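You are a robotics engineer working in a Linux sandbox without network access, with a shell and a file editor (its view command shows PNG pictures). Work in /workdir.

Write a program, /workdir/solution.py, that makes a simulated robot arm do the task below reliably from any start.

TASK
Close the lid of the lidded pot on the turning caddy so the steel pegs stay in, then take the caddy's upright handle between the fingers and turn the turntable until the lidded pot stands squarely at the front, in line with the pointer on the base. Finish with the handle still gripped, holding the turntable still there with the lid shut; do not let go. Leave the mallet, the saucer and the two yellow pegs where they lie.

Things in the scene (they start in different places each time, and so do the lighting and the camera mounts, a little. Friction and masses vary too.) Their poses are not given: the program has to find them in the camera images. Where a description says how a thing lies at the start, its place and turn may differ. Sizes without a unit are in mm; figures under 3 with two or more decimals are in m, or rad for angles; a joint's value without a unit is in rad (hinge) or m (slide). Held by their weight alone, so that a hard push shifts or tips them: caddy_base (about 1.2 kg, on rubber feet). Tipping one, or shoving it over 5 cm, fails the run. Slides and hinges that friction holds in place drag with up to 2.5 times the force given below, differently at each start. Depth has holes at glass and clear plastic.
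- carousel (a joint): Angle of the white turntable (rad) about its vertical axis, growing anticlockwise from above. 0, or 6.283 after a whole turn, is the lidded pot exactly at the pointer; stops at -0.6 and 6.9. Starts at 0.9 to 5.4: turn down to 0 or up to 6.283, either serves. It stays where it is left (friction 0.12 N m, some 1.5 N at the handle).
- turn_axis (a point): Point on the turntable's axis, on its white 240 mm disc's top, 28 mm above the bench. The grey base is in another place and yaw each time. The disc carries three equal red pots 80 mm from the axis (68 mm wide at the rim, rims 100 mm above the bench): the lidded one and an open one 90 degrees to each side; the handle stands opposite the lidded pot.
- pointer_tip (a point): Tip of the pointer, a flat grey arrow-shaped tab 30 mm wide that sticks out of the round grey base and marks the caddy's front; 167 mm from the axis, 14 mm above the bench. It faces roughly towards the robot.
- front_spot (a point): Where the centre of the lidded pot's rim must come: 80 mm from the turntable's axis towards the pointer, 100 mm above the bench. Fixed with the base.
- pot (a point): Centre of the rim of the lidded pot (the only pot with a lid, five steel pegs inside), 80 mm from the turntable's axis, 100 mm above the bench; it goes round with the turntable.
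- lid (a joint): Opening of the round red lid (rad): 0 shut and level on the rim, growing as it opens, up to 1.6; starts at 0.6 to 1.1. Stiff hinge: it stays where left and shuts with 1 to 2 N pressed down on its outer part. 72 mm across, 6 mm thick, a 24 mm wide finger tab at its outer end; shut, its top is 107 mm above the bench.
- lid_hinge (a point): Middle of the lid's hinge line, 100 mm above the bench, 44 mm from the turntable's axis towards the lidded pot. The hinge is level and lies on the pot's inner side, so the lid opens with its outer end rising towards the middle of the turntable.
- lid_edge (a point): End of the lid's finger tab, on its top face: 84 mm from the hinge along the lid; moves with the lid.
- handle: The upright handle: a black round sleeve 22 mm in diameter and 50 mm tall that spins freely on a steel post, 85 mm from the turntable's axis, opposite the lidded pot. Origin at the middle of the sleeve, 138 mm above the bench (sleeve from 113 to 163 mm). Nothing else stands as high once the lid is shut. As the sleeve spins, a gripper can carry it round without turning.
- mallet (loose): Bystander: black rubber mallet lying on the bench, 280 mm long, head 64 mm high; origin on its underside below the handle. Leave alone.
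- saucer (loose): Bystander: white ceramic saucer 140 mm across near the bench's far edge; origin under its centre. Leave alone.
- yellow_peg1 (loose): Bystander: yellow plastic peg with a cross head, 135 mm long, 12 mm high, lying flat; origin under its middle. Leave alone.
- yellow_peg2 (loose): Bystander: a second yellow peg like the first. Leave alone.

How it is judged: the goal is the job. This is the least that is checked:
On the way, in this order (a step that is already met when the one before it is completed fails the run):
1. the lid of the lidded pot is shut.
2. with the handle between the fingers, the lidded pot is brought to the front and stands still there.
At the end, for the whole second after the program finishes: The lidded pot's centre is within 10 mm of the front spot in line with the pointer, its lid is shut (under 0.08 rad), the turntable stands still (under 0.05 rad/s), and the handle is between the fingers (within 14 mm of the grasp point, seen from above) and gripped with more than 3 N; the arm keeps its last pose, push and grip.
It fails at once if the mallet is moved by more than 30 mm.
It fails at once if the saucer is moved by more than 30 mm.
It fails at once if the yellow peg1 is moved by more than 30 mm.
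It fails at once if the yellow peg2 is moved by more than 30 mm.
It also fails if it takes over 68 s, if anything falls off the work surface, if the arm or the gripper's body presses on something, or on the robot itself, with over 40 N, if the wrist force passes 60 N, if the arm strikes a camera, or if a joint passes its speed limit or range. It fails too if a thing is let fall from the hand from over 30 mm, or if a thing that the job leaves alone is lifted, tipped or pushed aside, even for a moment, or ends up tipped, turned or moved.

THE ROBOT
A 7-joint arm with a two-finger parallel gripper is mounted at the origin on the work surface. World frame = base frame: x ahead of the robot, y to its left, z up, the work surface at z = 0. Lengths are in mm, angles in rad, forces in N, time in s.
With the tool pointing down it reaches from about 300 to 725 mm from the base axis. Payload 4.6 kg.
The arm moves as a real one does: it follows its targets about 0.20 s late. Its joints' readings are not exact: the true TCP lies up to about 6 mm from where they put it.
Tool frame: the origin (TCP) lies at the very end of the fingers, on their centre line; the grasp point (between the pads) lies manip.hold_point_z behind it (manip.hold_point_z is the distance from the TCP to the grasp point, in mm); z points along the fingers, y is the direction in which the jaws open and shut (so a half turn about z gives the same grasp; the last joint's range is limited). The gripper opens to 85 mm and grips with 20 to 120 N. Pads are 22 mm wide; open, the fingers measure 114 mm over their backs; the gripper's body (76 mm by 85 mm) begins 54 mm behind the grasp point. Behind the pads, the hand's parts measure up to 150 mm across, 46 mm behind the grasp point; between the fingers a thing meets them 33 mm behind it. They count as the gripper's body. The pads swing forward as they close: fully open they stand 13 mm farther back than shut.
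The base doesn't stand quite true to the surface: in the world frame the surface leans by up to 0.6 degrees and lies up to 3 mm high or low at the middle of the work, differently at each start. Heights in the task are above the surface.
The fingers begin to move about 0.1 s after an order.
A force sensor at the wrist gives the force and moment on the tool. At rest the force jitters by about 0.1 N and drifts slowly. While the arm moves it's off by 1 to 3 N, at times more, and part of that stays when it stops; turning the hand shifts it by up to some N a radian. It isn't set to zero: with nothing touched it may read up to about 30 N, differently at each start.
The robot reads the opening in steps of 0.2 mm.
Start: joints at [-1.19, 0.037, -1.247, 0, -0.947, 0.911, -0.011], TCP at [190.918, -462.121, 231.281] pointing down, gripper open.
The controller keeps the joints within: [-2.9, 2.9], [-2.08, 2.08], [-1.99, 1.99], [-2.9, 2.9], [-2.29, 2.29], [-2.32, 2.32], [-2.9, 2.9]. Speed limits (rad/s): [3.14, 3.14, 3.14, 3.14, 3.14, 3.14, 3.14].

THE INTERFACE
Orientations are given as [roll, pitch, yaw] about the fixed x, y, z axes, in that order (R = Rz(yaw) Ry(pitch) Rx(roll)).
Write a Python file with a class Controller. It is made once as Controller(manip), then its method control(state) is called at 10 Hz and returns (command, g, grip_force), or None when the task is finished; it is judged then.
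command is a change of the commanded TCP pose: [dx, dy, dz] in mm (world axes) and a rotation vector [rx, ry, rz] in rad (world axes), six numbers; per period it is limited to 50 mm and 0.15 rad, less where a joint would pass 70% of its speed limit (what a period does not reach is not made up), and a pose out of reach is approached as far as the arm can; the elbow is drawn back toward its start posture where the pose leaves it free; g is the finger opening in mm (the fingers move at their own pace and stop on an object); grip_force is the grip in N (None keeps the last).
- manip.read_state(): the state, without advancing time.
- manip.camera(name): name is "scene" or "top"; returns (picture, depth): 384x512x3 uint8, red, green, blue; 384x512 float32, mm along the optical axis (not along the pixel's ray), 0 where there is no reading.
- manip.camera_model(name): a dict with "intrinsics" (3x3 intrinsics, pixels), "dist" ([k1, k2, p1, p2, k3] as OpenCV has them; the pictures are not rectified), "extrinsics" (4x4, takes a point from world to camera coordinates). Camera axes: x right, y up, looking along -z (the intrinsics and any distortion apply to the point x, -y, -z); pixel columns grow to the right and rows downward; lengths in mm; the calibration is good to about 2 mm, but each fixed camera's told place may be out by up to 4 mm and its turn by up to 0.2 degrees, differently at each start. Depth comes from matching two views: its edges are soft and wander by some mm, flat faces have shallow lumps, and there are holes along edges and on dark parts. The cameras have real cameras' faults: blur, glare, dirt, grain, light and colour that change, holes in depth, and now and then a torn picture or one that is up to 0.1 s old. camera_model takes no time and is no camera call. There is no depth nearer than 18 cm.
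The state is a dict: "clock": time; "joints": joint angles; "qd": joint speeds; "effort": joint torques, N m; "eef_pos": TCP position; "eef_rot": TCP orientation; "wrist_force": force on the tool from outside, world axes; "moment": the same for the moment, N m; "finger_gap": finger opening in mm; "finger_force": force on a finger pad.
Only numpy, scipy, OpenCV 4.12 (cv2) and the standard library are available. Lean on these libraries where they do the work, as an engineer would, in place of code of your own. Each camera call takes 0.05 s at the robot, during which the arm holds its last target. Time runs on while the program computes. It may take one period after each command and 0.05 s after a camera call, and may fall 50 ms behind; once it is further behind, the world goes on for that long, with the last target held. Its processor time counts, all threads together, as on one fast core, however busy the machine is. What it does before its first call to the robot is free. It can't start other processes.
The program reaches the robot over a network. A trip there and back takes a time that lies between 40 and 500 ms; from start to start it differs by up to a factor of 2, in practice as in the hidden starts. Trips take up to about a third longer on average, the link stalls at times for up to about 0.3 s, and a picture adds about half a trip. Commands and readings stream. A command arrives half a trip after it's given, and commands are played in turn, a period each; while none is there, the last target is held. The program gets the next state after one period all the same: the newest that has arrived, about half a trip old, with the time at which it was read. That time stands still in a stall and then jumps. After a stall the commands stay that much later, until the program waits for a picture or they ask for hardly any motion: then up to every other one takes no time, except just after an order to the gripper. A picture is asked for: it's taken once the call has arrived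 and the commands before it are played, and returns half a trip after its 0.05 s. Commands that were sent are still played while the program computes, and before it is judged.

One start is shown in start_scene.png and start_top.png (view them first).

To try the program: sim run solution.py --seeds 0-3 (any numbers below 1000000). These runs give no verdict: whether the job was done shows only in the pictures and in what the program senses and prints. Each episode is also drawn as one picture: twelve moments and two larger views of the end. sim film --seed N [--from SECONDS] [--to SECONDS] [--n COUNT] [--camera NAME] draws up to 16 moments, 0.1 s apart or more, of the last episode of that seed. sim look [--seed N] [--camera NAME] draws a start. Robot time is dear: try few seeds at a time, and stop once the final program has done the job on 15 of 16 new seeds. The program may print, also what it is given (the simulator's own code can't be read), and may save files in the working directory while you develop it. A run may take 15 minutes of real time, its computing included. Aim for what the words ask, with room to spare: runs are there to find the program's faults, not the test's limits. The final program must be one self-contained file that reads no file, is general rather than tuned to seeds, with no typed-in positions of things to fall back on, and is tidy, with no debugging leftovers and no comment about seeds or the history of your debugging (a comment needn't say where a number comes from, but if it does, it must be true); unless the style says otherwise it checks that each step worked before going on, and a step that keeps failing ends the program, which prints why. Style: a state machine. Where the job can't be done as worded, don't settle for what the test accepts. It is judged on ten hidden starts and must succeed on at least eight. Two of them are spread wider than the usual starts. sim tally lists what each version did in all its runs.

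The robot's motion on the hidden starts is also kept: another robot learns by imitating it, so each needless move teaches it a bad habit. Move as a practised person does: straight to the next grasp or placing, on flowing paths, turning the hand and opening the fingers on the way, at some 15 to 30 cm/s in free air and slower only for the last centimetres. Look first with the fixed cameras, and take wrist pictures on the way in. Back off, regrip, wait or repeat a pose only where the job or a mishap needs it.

View /workdir/start_scene.png

View /workdir/start_top.png

```bash
cd /workdir; ls -la; sim --help; sim run --help; sim look --help; sim film --help; nproc
```

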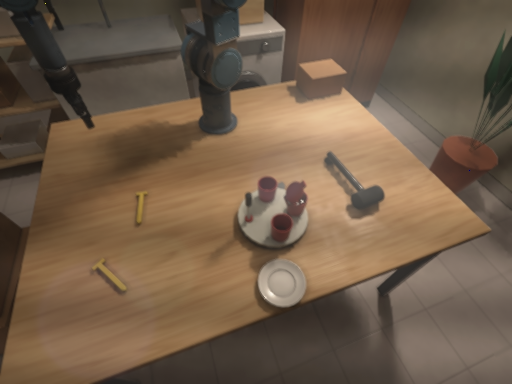

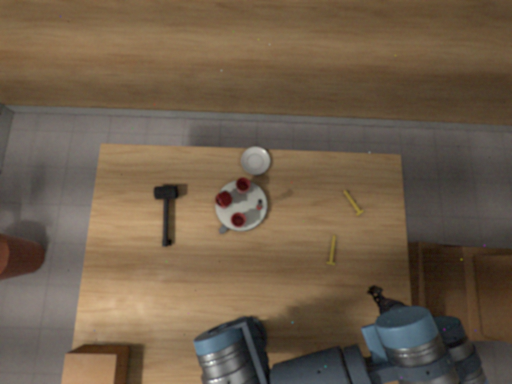

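```text
total 416
drwxr-xr-x  3 agent agent   4096 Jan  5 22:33 .
drwxr-xr-x 23 root  root    4096 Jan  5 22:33 ..
drwxr-xr-x  2 agent agent   4096 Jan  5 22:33 pics
-rw-r--r--  1 agent agent 182699 Jan  1  1970 start_scene.png
-rw-r--r--  1 agent agent 227826 Jan  1  1970 start_top.png
usage: sim [-h] {run,look,film,tally} ...

positional arguments:
  {run,look,film,tally}

options:
  -h, --help            show this help message and exit
usage: sim run [-h] [--seeds SEEDS] [--film] program

positional arguments:
  program

options:
  -h, --help     show this help message and exit
  --seeds SEEDS
  --film
usage: sim look [-h] [--seed SEED] [--camera CAMERA]

options:
  -h, --help       show this help message and exit
  --seed SEED
  --camera CAMERA
usage: sim film [-h] [--seed SEED] [--from START] [--to STOP] [--n N]
                [--camera CAMERA]

options:
  -h, --help       show this help message and exit
  --seed SEED
  --from START
  --to STOP
  --n N
  --camera CAMERA
4
```

```bash
cd /workdir; mkdir -p data; cat > grab.py <<'E'
import numpy as np, pickle, time, os
class Controller:
    def __init__(s, m):
        s.m=m
    def control(s, st):
        m=s.m
        print(st, m.hold_point_z, [a for a in dir(m) if not a.startswith('_')])
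        d={'st':st}
        for n in ('scene','top'):
            d[n+'_model']=m.camera_model(n); d[n]=[]
        for i in range(4):
            for n in ('scene','top'):
                d[n].append(m.camera(n)); print(m.read_state()['clock'])
        print(d['scene_model'], d['top_model'])
        f='data/g_%d.pkl'%time.time_ns()
        print(f)
        pickle.dump(d,open(f,'wb'))
        return None
E
sim run grab.py --seeds 0-5; ls data pics
```

```text
seed 0: ran (2.67 s)
  peaks (forces smoothed over 0.04 s; joint_speed as a share of its limit): {'wrist_N': 0.04, 'joint_speed': 0.0}
  printed:
    {'clock': 0.0, 'joints': array([-1.19031140e+00,  3.71282284e-02, -1.24718746e+00,  6.32695825e-05,
           -9.47192108e-01,  9.10666869e-01, -1.12767087e-02]), 'qd': array([-3.77020128e-03, -2.53670672e-03, -3.20845973e-03, -1.18288860e-05,
            1.08228244e-03,  4.73375576e-03,  4.42447728e-04]), 'effort': array([-1.91986570e-01, -5.49942766e+01,  4.82359776e+01, -2.43059072e+00,
            5.39539628e+00, -3.60205319e-02,  6.40122190e-02]), 'eef_pos': array([ 190.8724527 , -461.94447746,  231.05438235]), 'eef_rot': array([-3.14152542e+00,  5.81292455e-04, -1.17905067e+00]), 'wrist_force': array([  7.85459641,  15.39814538, -25.81113266]), 'moment': array([ 0.50047182, -0.01768461,  0.13981011]), 'finger_force': 0.0, 'finger_gap': 85.412} 18.700000000000003 ['Unreachable', 'camera', 'camera_model', 'hold_point_z', 'read_state']
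    0.1333
    0.2667
    0.4667
    0.6417
    0.8167
    0.975
    1.1417
    1.3333
    {'intrinsics': array([[262.36444444,   0.        , 255.5       ],
           [  0.        , 262.36444444, 191.5       ],
           [  0.        ,   0.        ,   1.        ]]), 'dist': array([-0.0058,  0.0002,  0.    ,  0.    ,  0.    ]), 'extrinsics': array([[ 3.41230741e-01,  9.39943415e-01,  8.24366629e-03,
            -1.76607281e+02],
           [-7.63944994e-01,  2.72206281e-01,  5.85057080e-01,
             3.72600374e+02],
           [ 5.47676572e-01, -2.05937169e-01,  8.10950217e-01,
            -1.24264464e+03],
           [ 0.00000000e+00,  0.00000000e+00,  0.00000000e+00,
             1.00000000e+00]])} {'intrinsics': array([[269.71428571,   0.        , 259.38571429],
           [  0.        , 269.71428571, 206.35714286],
           [  0.        ,   0.        ,   1.        ]]), 'dist': array([-0.015,  0.   ,  0.   ,  0.   ,  0.   ]), 'extrinsics': array([[-2.29856884e-02, -9.99706293e-01, -7.68021906e-03,
            -2.10042386e+01],
           [ 9.74790451e-01, -2.41169017e-02,  2.21815128e-01,
            -5.97319845e+02],
           [-2.21935203e-01, -2.38803078e-03,  9.75058492e-01,
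            -1.13662572e+03],
           [ 0.00000000e+00,  0.00000000e+00,  0.00000000e+00,
             1.00000000e+00]])}
    data/g_1799188417424950662.pkl
seed 1: ran (3.16 s)
  peaks (forces smoothed over 0.04 s; joint_speed as a share of its limit): {'wrist_N': 0.03, 'joint_speed': 0.0}
  printed:
    {'clock': 0.0, 'joints': array([-1.19030004e+00,  3.71361491e-02, -1.24703466e+00,  4.65053700e-05,
           -9.47187644e-01,  9.10706692e-01, -1.13064229e-02]), 'qd': array([-0.00317919, -0.00126192,  0.00521943,  0.00334043,  0.00187081,
            0.00300219,  0.00153681]), 'effort': array([ 3.30726653e-01, -5.50754743e+01,  5.26446716e+01, -2.80634519e+00,
            5.43823853e+00, -7.03283912e-04,  6.29189826e-02]), 'eef_pos': array([ 190.88492916, -461.98141726,  231.12583607]), 'eef_rot': array([-3.14154272e+00,  4.71955593e-04, -1.17901435e+00]), 'wrist_force': array([  2.37636641, -14.46445676,  -6.6499475 ]), 'moment': array([ 0.04166012, -0.00888771,  0.01775612]), 'finger_force': 0.0, 'finger_gap': 85.412} 18.700000000000003 ['Unreachable', 'camera', 'camera_model', 'hold_point_z', 'read_state']
    0.175
    0.4
    0.625
    0.85
    1.0833
    1.3167
    1.575
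    1.8
    {'intrinsics': array([[262.36444444,   0.        , 255.5       ],
           [  0.        , 262.36444444, 191.5       ],
           [  0.        ,   0.        ,   1.        ]]), 'dist': array([-0.0058,  0.0002,  0.    ,  0.    ,  0.    ]), 'extrinsics': array([[ 3.92406509e-01,  9.19788715e-01,  2.41882666e-03,
            -2.15570896e+02],
           [-7.22192235e-01,  3.06475868e-01,  6.20089444e-01,
             3.45662999e+02],
           [ 5.69609961e-01, -2.45073992e-01,  7.84527393e-01,
            -1.22760169e+03],
           [ 0.00000000e+00,  0.00000000e+00,  0.00000000e+00,
             1.00000000e+00]])} {'intrinsics': array([[269.71428571,   0.        , 259.38571429],
           [  0.        , 269.71428571, 206.35714286],
           [  0.        ,   0.        ,   1.        ]]), 'dist': array([-0.015,  0.   ,  0.   ,  0.   ,  0.   ]), 'extrinsics': array([[-3.89610433e-02, -9.99211192e-01, -7.68310044e-03,
             1.66536066e+00],
           [ 9.74398264e-01, -3.96951311e-02,  2.21296904e-01,
            -5.96644426e+02],
           [-2.21427325e-01,  1.13555853e-03,  9.75176215e-01,
            -1.15933388e+03],
           [ 0.00000000e+00,  0.00000000e+00,  0.00000000e+00,
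             1.00000000e+00]])}
    data/g_1799188418510546438.pkl
seed 2: ran (3.02 s)
  peaks (forces smoothed over 0.04 s; joint_speed as a share of its limit): {'wrist_N': 0.05, 'joint_speed': 0.0}
  printed:
    {'clock': 0.0, 'joints': array([-1.19027522e+00,  3.71453735e-02, -1.24719896e+00,  6.22648354e-05,
           -9.47204683e-01,  9.10718911e-01, -1.12963197e-02]), 'qd': array([ 0.00216762,  0.0002343 ,  0.00238776, -0.00277984,  0.00171193,
            0.00112449,  0.00034933]), 'effort': array([-3.13020187e-01, -5.49619136e+01,  4.81620408e+01, -3.01421674e+00,
            5.41871083e+00, -3.14494894e-02, -1.11077776e-02]), 'eef_pos': array([ 190.87763893, -461.91001264,  231.03882355]), 'eef_rot': array([-3.14152532e+00,  6.74557674e-04, -1.17899516e+00]), 'wrist_force': array([ -0.58457136,  -5.68866315, -22.09318729]), 'moment': array([ 0.14241884, -0.32518849,  0.07865263]), 'finger_force': 0.0, 'finger_gap': 85.412} 18.700000000000003 ['Unreachable', 'camera', 'camera_model', 'hold_point_z', 'read_state']
    0.15
    0.375
    0.5833
    0.8083
    1.0167
    1.225
    1.45
    1.65
    {'intrinsics': array([[262.36444444,   0.        , 255.5       ],
           [  0.        , 262.36444444, 191.5       ],
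           [  0.        ,   0.        ,   1.        ]]), 'dist': array([-0.0058,  0.0002,  0.    ,  0.    ,  0.    ]), 'extrinsics': array([[ 3.23441866e-01,  9.46226343e-01, -6.40829761e-03,
            -1.55000610e+02],
           [-7.63991921e-01,  2.65133770e-01,  5.88235011e-01,
             3.90643486e+02],
           [ 5.58302520e-01, -1.85363942e-01,  8.08664643e-01,
            -1.24544513e+03],
           [ 0.00000000e+00,  0.00000000e+00,  0.00000000e+00,
             1.00000000e+00]])} {'intrinsics': array([[269.71428571,   0.        , 259.38571429],
           [  0.        , 269.71428571, 206.35714286],
           [  0.        ,   0.        ,   1.        ]]), 'dist': array([-0.015,  0.   ,  0.   ,  0.   ,  0.   ]), 'extrinsics': array([[-9.73829457e-02, -9.95239405e-01, -3.88449302e-03,
             2.40469271e+01],
           [ 9.69262018e-01, -9.57257008e-02,  2.26644501e-01,
            -5.99204621e+02],
           [-2.25937384e-01,  1.83062176e-02,  9.73969805e-01,
            -1.15695516e+03],
           [ 0.00000000e+00,  0.00000000e+00,  0.00000000e+00,
             1.00000000e+00]])}
    data/g_1799188416889908163.pkl
seed 3: ran (3.54 s)
  peaks (forces smoothed over 0.04 s; joint_speed as a share of its limit): {'wrist_N': 0.1, 'joint_speed': 0.0}
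  printed:
    {'clock': 0.0, 'joints': array([-1.19028788e+00,  3.71316803e-02, -1.24703978e+00,  6.18662445e-05,
           -9.47166324e-01,  9.10697977e-01, -1.12916837e-02]), 'qd': array([ 2.84060136e-04,  1.19656666e-03,  6.27455187e-04, -1.93286996e-03,
            2.34625440e-05, -1.76449827e-03, -8.98554144e-05]), 'effort': array([-4.97639171e-01, -5.53389946e+01,  5.25947886e+01, -3.14733324e+00,
            5.36663291e+00,  3.23600719e-02,  7.74197429e-02]), 'eef_pos': array([ 190.90144004, -461.9870554 ,  231.12779435]), 'eef_rot': array([-3.14152833e+00,  4.42416137e-04, -1.17901258e+00]), 'wrist_force': array([ 7.2026303 , -0.15682069,  0.42289647]), 'moment': array([-0.00781983, -0.0955584 ,  0.05388904]), 'finger_force': 0.0, 'finger_gap': 85.412} 18.700000000000003 ['Unreachable', 'camera', 'camera_model', 'hold_point_z', 'read_state']
    0.2083
    0.4917
    0.75
    1.0167
    1.2917
    1.5917
    1.8583
    2.1667
    {'intrinsics': array([[262.36444444,   0.        , 255.5       ],
           [  0.        , 262.36444444, 191.5       ],
           [  0.        ,   0.        ,   1.        ]]), 'dist': array([-0.0058,  0.0002,  0.    ,  0.    ,  0.    ]), 'extrinsics': array([[ 3.44050856e-01,  9.38949222e-01,  1.83481259e-03,
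            -1.69640246e+02],
           [-7.62215965e-01,  2.78149842e-01,  5.84516457e-01,
             3.89523571e+02],
           [ 5.48320920e-01, -2.02501911e-01,  8.11379778e-01,
            -1.24171996e+03],
           [ 0.00000000e+00,  0.00000000e+00,  0.00000000e+00,
             1.00000000e+00]])} {'intrinsics': array([[269.71428571,   0.        , 259.38571429],
           [  0.        , 269.71428571, 206.35714286],
           [  0.        ,   0.        ,   1.        ]]), 'dist': array([-0.015,  0.   ,  0.   ,  0.   ,  0.   ]), 'extrinsics': array([[ 2.29908779e-02, -9.99690159e-01, -9.53968820e-03,
            -1.94757523e+01],
           [ 9.78463881e-01,  2.05427200e-02,  2.05393354e-01,
            -5.76035559e+02],
           [-2.05133744e-01, -1.40564139e-02,  9.78633008e-01,
            -1.16702383e+03],
           [ 0.00000000e+00,  0.00000000e+00,  0.00000000e+00,
             1.00000000e+00]])}
    data/g_1799188417740572000.pkl
seed 4: ran (2.88 s)
  peaks (forces smoothed over 0.04 s; joint_speed as a share of its limit): {'wrist_N': 0.04, 'joint_speed': 0.0}
  printed:
    {'clock': 0.0, 'joints': array([-1.19029638e+00,  3.71873011e-02, -1.24720316e+00,  7.07107680e-05,
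           -9.47183907e-01,  9.10696995e-01, -1.13244119e-02]), 'qd': array([-0.00123428, -0.00174294, -0.00173569,  0.00095025,  0.00191558,
            0.00016753,  0.00015742]), 'effort': array([ 2.70969205e-01, -5.01620821e+01,  4.82010212e+01, -2.89770537e+00,
            5.34514470e+00,  7.86296368e-02, -2.78965239e-02]), 'eef_pos': array([ 190.87648061, -461.92500069,  231.01802967]), 'eef_rot': array([-3.14151716e+00,  6.77899496e-04, -1.17898584e+00]), 'wrist_force': array([-17.78072199,  -1.37083182,  -5.4452584 ]), 'moment': array([-0.06480875,  0.48317408,  0.12861765]), 'finger_force': 0.0, 'finger_gap': 85.412} 18.700000000000003 ['Unreachable', 'camera', 'camera_model', 'hold_point_z', 'read_state']
    0.1333
    0.3333
    0.525
    0.7333
    0.9417
    1.1417
    1.325
    1.5333
    {'intrinsics': array([[262.36444444,   0.        , 255.5       ],
           [  0.        , 262.36444444, 191.5       ],
           [  0.        ,   0.        ,   1.        ]]), 'dist': array([-0.0058,  0.0002,  0.    ,  0.    ,  0.    ]), 'extrinsics': array([[ 3.39702783e-01,  9.40481048e-01, -9.87001048e-03,
            -1.86713107e+02],
           [-7.35900505e-01,  2.72313861e-01,  6.19915807e-01,
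             3.34962171e+02],
           [ 5.85706809e-01, -2.03323779e-01,  7.84606255e-01,
            -1.25708719e+03],
           [ 0.00000000e+00,  0.00000000e+00,  0.00000000e+00,
             1.00000000e+00]])} {'intrinsics': array([[269.71428571,   0.        , 259.38571429],
           [  0.        , 269.71428571, 206.35714286],
           [  0.        ,   0.        ,   1.        ]]), 'dist': array([-0.015,  0.   ,  0.   ,  0.   ,  0.   ]), 'extrinsics': array([[ 8.43488210e-02, -9.96420322e-01,  5.64081694e-03,
            -6.62088177e+01],
           [ 9.70858685e-01,  8.34567529e-02,  2.24651695e-01,
            -5.95477164e+02],
           [-2.24318279e-01, -1.34726695e-02,  9.74422802e-01,
            -1.16503822e+03],
           [ 0.00000000e+00,  0.00000000e+00,  0.00000000e+00,
             1.00000000e+00]])}
    data/g_1799188424503499297.pkl
seed 5: ran (2.68 s)
  peaks (forces smoothed over 0.04 s; joint_speed as a share of its limit): {'wrist_N': 0.04, 'joint_speed': 0.0}
  printed:
    {'clock': 0.0, 'joints': array([-1.19028893e+00,  3.71294255e-02, -1.24720702e+00,  3.74126870e-05,
           -9.47182431e-01,  9.10678964e-01, -1.13287712e-02]), 'qd': array([-0.00183735, -0.00416751,  0.00079029, -0.00012928,  0.00218498,
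           -0.00468594, -0.00226187]), 'effort': array([ -0.21655698, -54.8852802 ,  48.22398268,  -3.09511343,
             7.22873494,  -0.05853757,   0.09232564]), 'eef_pos': array([ 190.86909785, -461.93828435,  231.04545286]), 'eef_rot': array([-3.14154993e+00,  6.04742280e-04, -1.17898346e+00]), 'wrist_force': array([  3.6490652 , -18.15694865,  -3.50487296]), 'moment': array([-1.23643347, -0.1445128 , -0.52358139]), 'finger_force': 0.0, 'finger_gap': 85.412} 18.700000000000003 ['Unreachable', 'camera', 'camera_model', 'hold_point_z', 'read_state']
    0.1333
    0.3083
    0.475
    0.65
    0.8167
    0.9917
    1.1583
    1.3417
    {'intrinsics': array([[262.36444444,   0.        , 255.5       ],
           [  0.        , 262.36444444, 191.5       ],
           [  0.        ,   0.        ,   1.        ]]), 'dist': array([-0.0058,  0.0002,  0.    ,  0.    ,  0.    ]), 'extrinsics': array([[ 3.53319580e-01,  9.35284584e-01,  2.01995399e-02,
            -1.86198673e+02],
           [-7.57800028e-01,  2.73477388e-01,  5.92409686e-01,
             3.79453829e+02],
           [ 5.48547529e-01, -2.24617153e-01,  8.05383600e-01,
            -1.23511402e+03],
           [ 0.00000000e+00,  0.00000000e+00,  0.00000000e+00,
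             1.00000000e+00]])} {'intrinsics': array([[269.71428571,   0.        , 259.38571429],
           [  0.        , 269.71428571, 206.35714286],
           [  0.        ,   0.        ,   1.        ]]), 'dist': array([-0.015,  0.   ,  0.   ,  0.   ,  0.   ]), 'extrinsics': array([[-1.00457295e-01, -9.94873867e-01, -1.15896831e-02,
             2.74383006e+01],
           [ 9.70822309e-01, -1.00564698e-01,  2.17694247e-01,
            -5.88340851e+02],
           [-2.17743830e-01,  1.06174523e-02,  9.75948203e-01,
            -1.15047718e+03],
           [ 0.00000000e+00,  0.00000000e+00,  0.00000000e+00,
             1.00000000e+00]])}
    data/g_1799188424120723379.pkl
6 run
data:
g_1799188416889908163.pkl
g_1799188417424950662.pkl
g_1799188417740572000.pkl
g_1799188418510546438.pkl
g_1799188424120723379.pkl
g_1799188424503499297.pkl

pics:
```

```bash
cd /workdir/data; mv g_1799188417424950662.pkl s0.pkl; mv g_1799188418510546438.pkl s1.pkl; mv g_1799188416889908163.pkl s2.pkl; mv g_1799188417740572000.pkl s3.pkl; mv g_1799188424503499297.pkl s4.pkl; mv g_1799188424120723379.pkl s5.pkl; cd ..
cat > util.py <<'E'
import numpy as np, cv2, pickle
class Cam:
    def __init__(s,m):
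        s.K=np.array(m['intrinsics']); s.D=np.array(m['dist']); E=np.diag([1,-1,-1,1.])@m['extrinsics']
        s.R=E[:3,:3]; s.t=E[:3,3]; s.c=-s.R.T@s.t
        u,v=np.meshgrid(np.arange(512.),np.arange(384.))
        n=cv2.undistortPoints(np.stack([u,v],-1).reshape(-1,1,2),s.K,s.D).reshape(384,512,2)
        s.rays=np.dstack([n,np.ones((384,512))])@s.R
    def cloud(s,d): return s.c+s.rays*d[...,None]
    def proj(s,P):
        P=np.asarray(P,float)
        return cv2.projectPoints(P.reshape(-1,3),cv2.Rodrigues(s.R)[0],s.t,s.K,s.D)[0].reshape(P.shape[:-1]+(2,))
E
cat > v1.py <<'E'
from util import *
import sys
rows=[]
for k in map(int,sys.argv[1:]):
    d=pickle.load(open(f'data/s{k}.pkl','rb'))
    c=Cam(d['top_model']); im,dep=d['top'][0]; P=c.cloud(dep)
    m=(dep>0)&(P[...,2]>75)&(P[...,2]<170)&(P[...,0]>300)&(P[...,0]<800)&(abs(P[...,1])<300)
    ctr=np.median(P[m],0); ctr[2]=60; print(k,ctr,c.c,Cam(d['scene_model']).c)
    row=[]
    for n,h in(('top',42),('scene',56)):
        c=Cam(d[n+'_model']); u,v=c.proj(ctr).astype(int)
        im,dep=d[n][0]
        z=c.cloud(dep)[...,2]
        zc=cv2.applyColorMap(np.clip((z+10)/180*255,0,255).astype(np.uint8),cv2.COLORMAP_TURBO); zc[dep==0]=0
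        row+= [cv2.resize(im[v-h:v+h,u-h:u+h,::-1],(480,480),interpolation=cv2.INTER_CUBIC),cv2.resize(zc[v-h:v+h,u-h:u+h],(480,480),interpolation=cv2.INTER_NEAREST)]
    rows.append(np.hstack(row))
cv2.imwrite('pics/v.png',np.vstack(rows))
E
python3 v1.py 0 1 2; cp pics/v.png pics/v0.png; python3 v1.py 3 4 5
```

View /workdir/pics/v0.png

View /workdir/pics/v.png

```text
0 [623.32759238  19.80670019  60.        ] [ 329.52162506  -38.1178707  1240.60981975] [1025.47737917 -191.33003027  791.18634359]
1 [627.0716782 197.8588645  60.       ] [ 324.72597735  -20.70334022 1262.60318267] [1033.4807051  -208.51093572  749.26660277]
2 [691.61129828  12.6283631   60.        ] [ 321.72861836  -12.24735988 1262.73923366] [1043.91731032 -187.76774027  776.36397814]
3 [ 554.34746049 -158.14306915   60.        ] [ 324.68178517  -24.0405507  1260.21612513] [1036.12698929 -200.5130082   780.13479026]
4 [660.06705553 129.71312904  60.        ] [ 322.3694433   -31.97139585 1269.38823596] [1046.21031918 -171.21042188  776.82726703]
5 [567.83306353 -73.71171881  60.        ] [ 323.42149346  -19.65353548 1251.20255566] [1030.85650405 -207.0510897   773.70958193]
```

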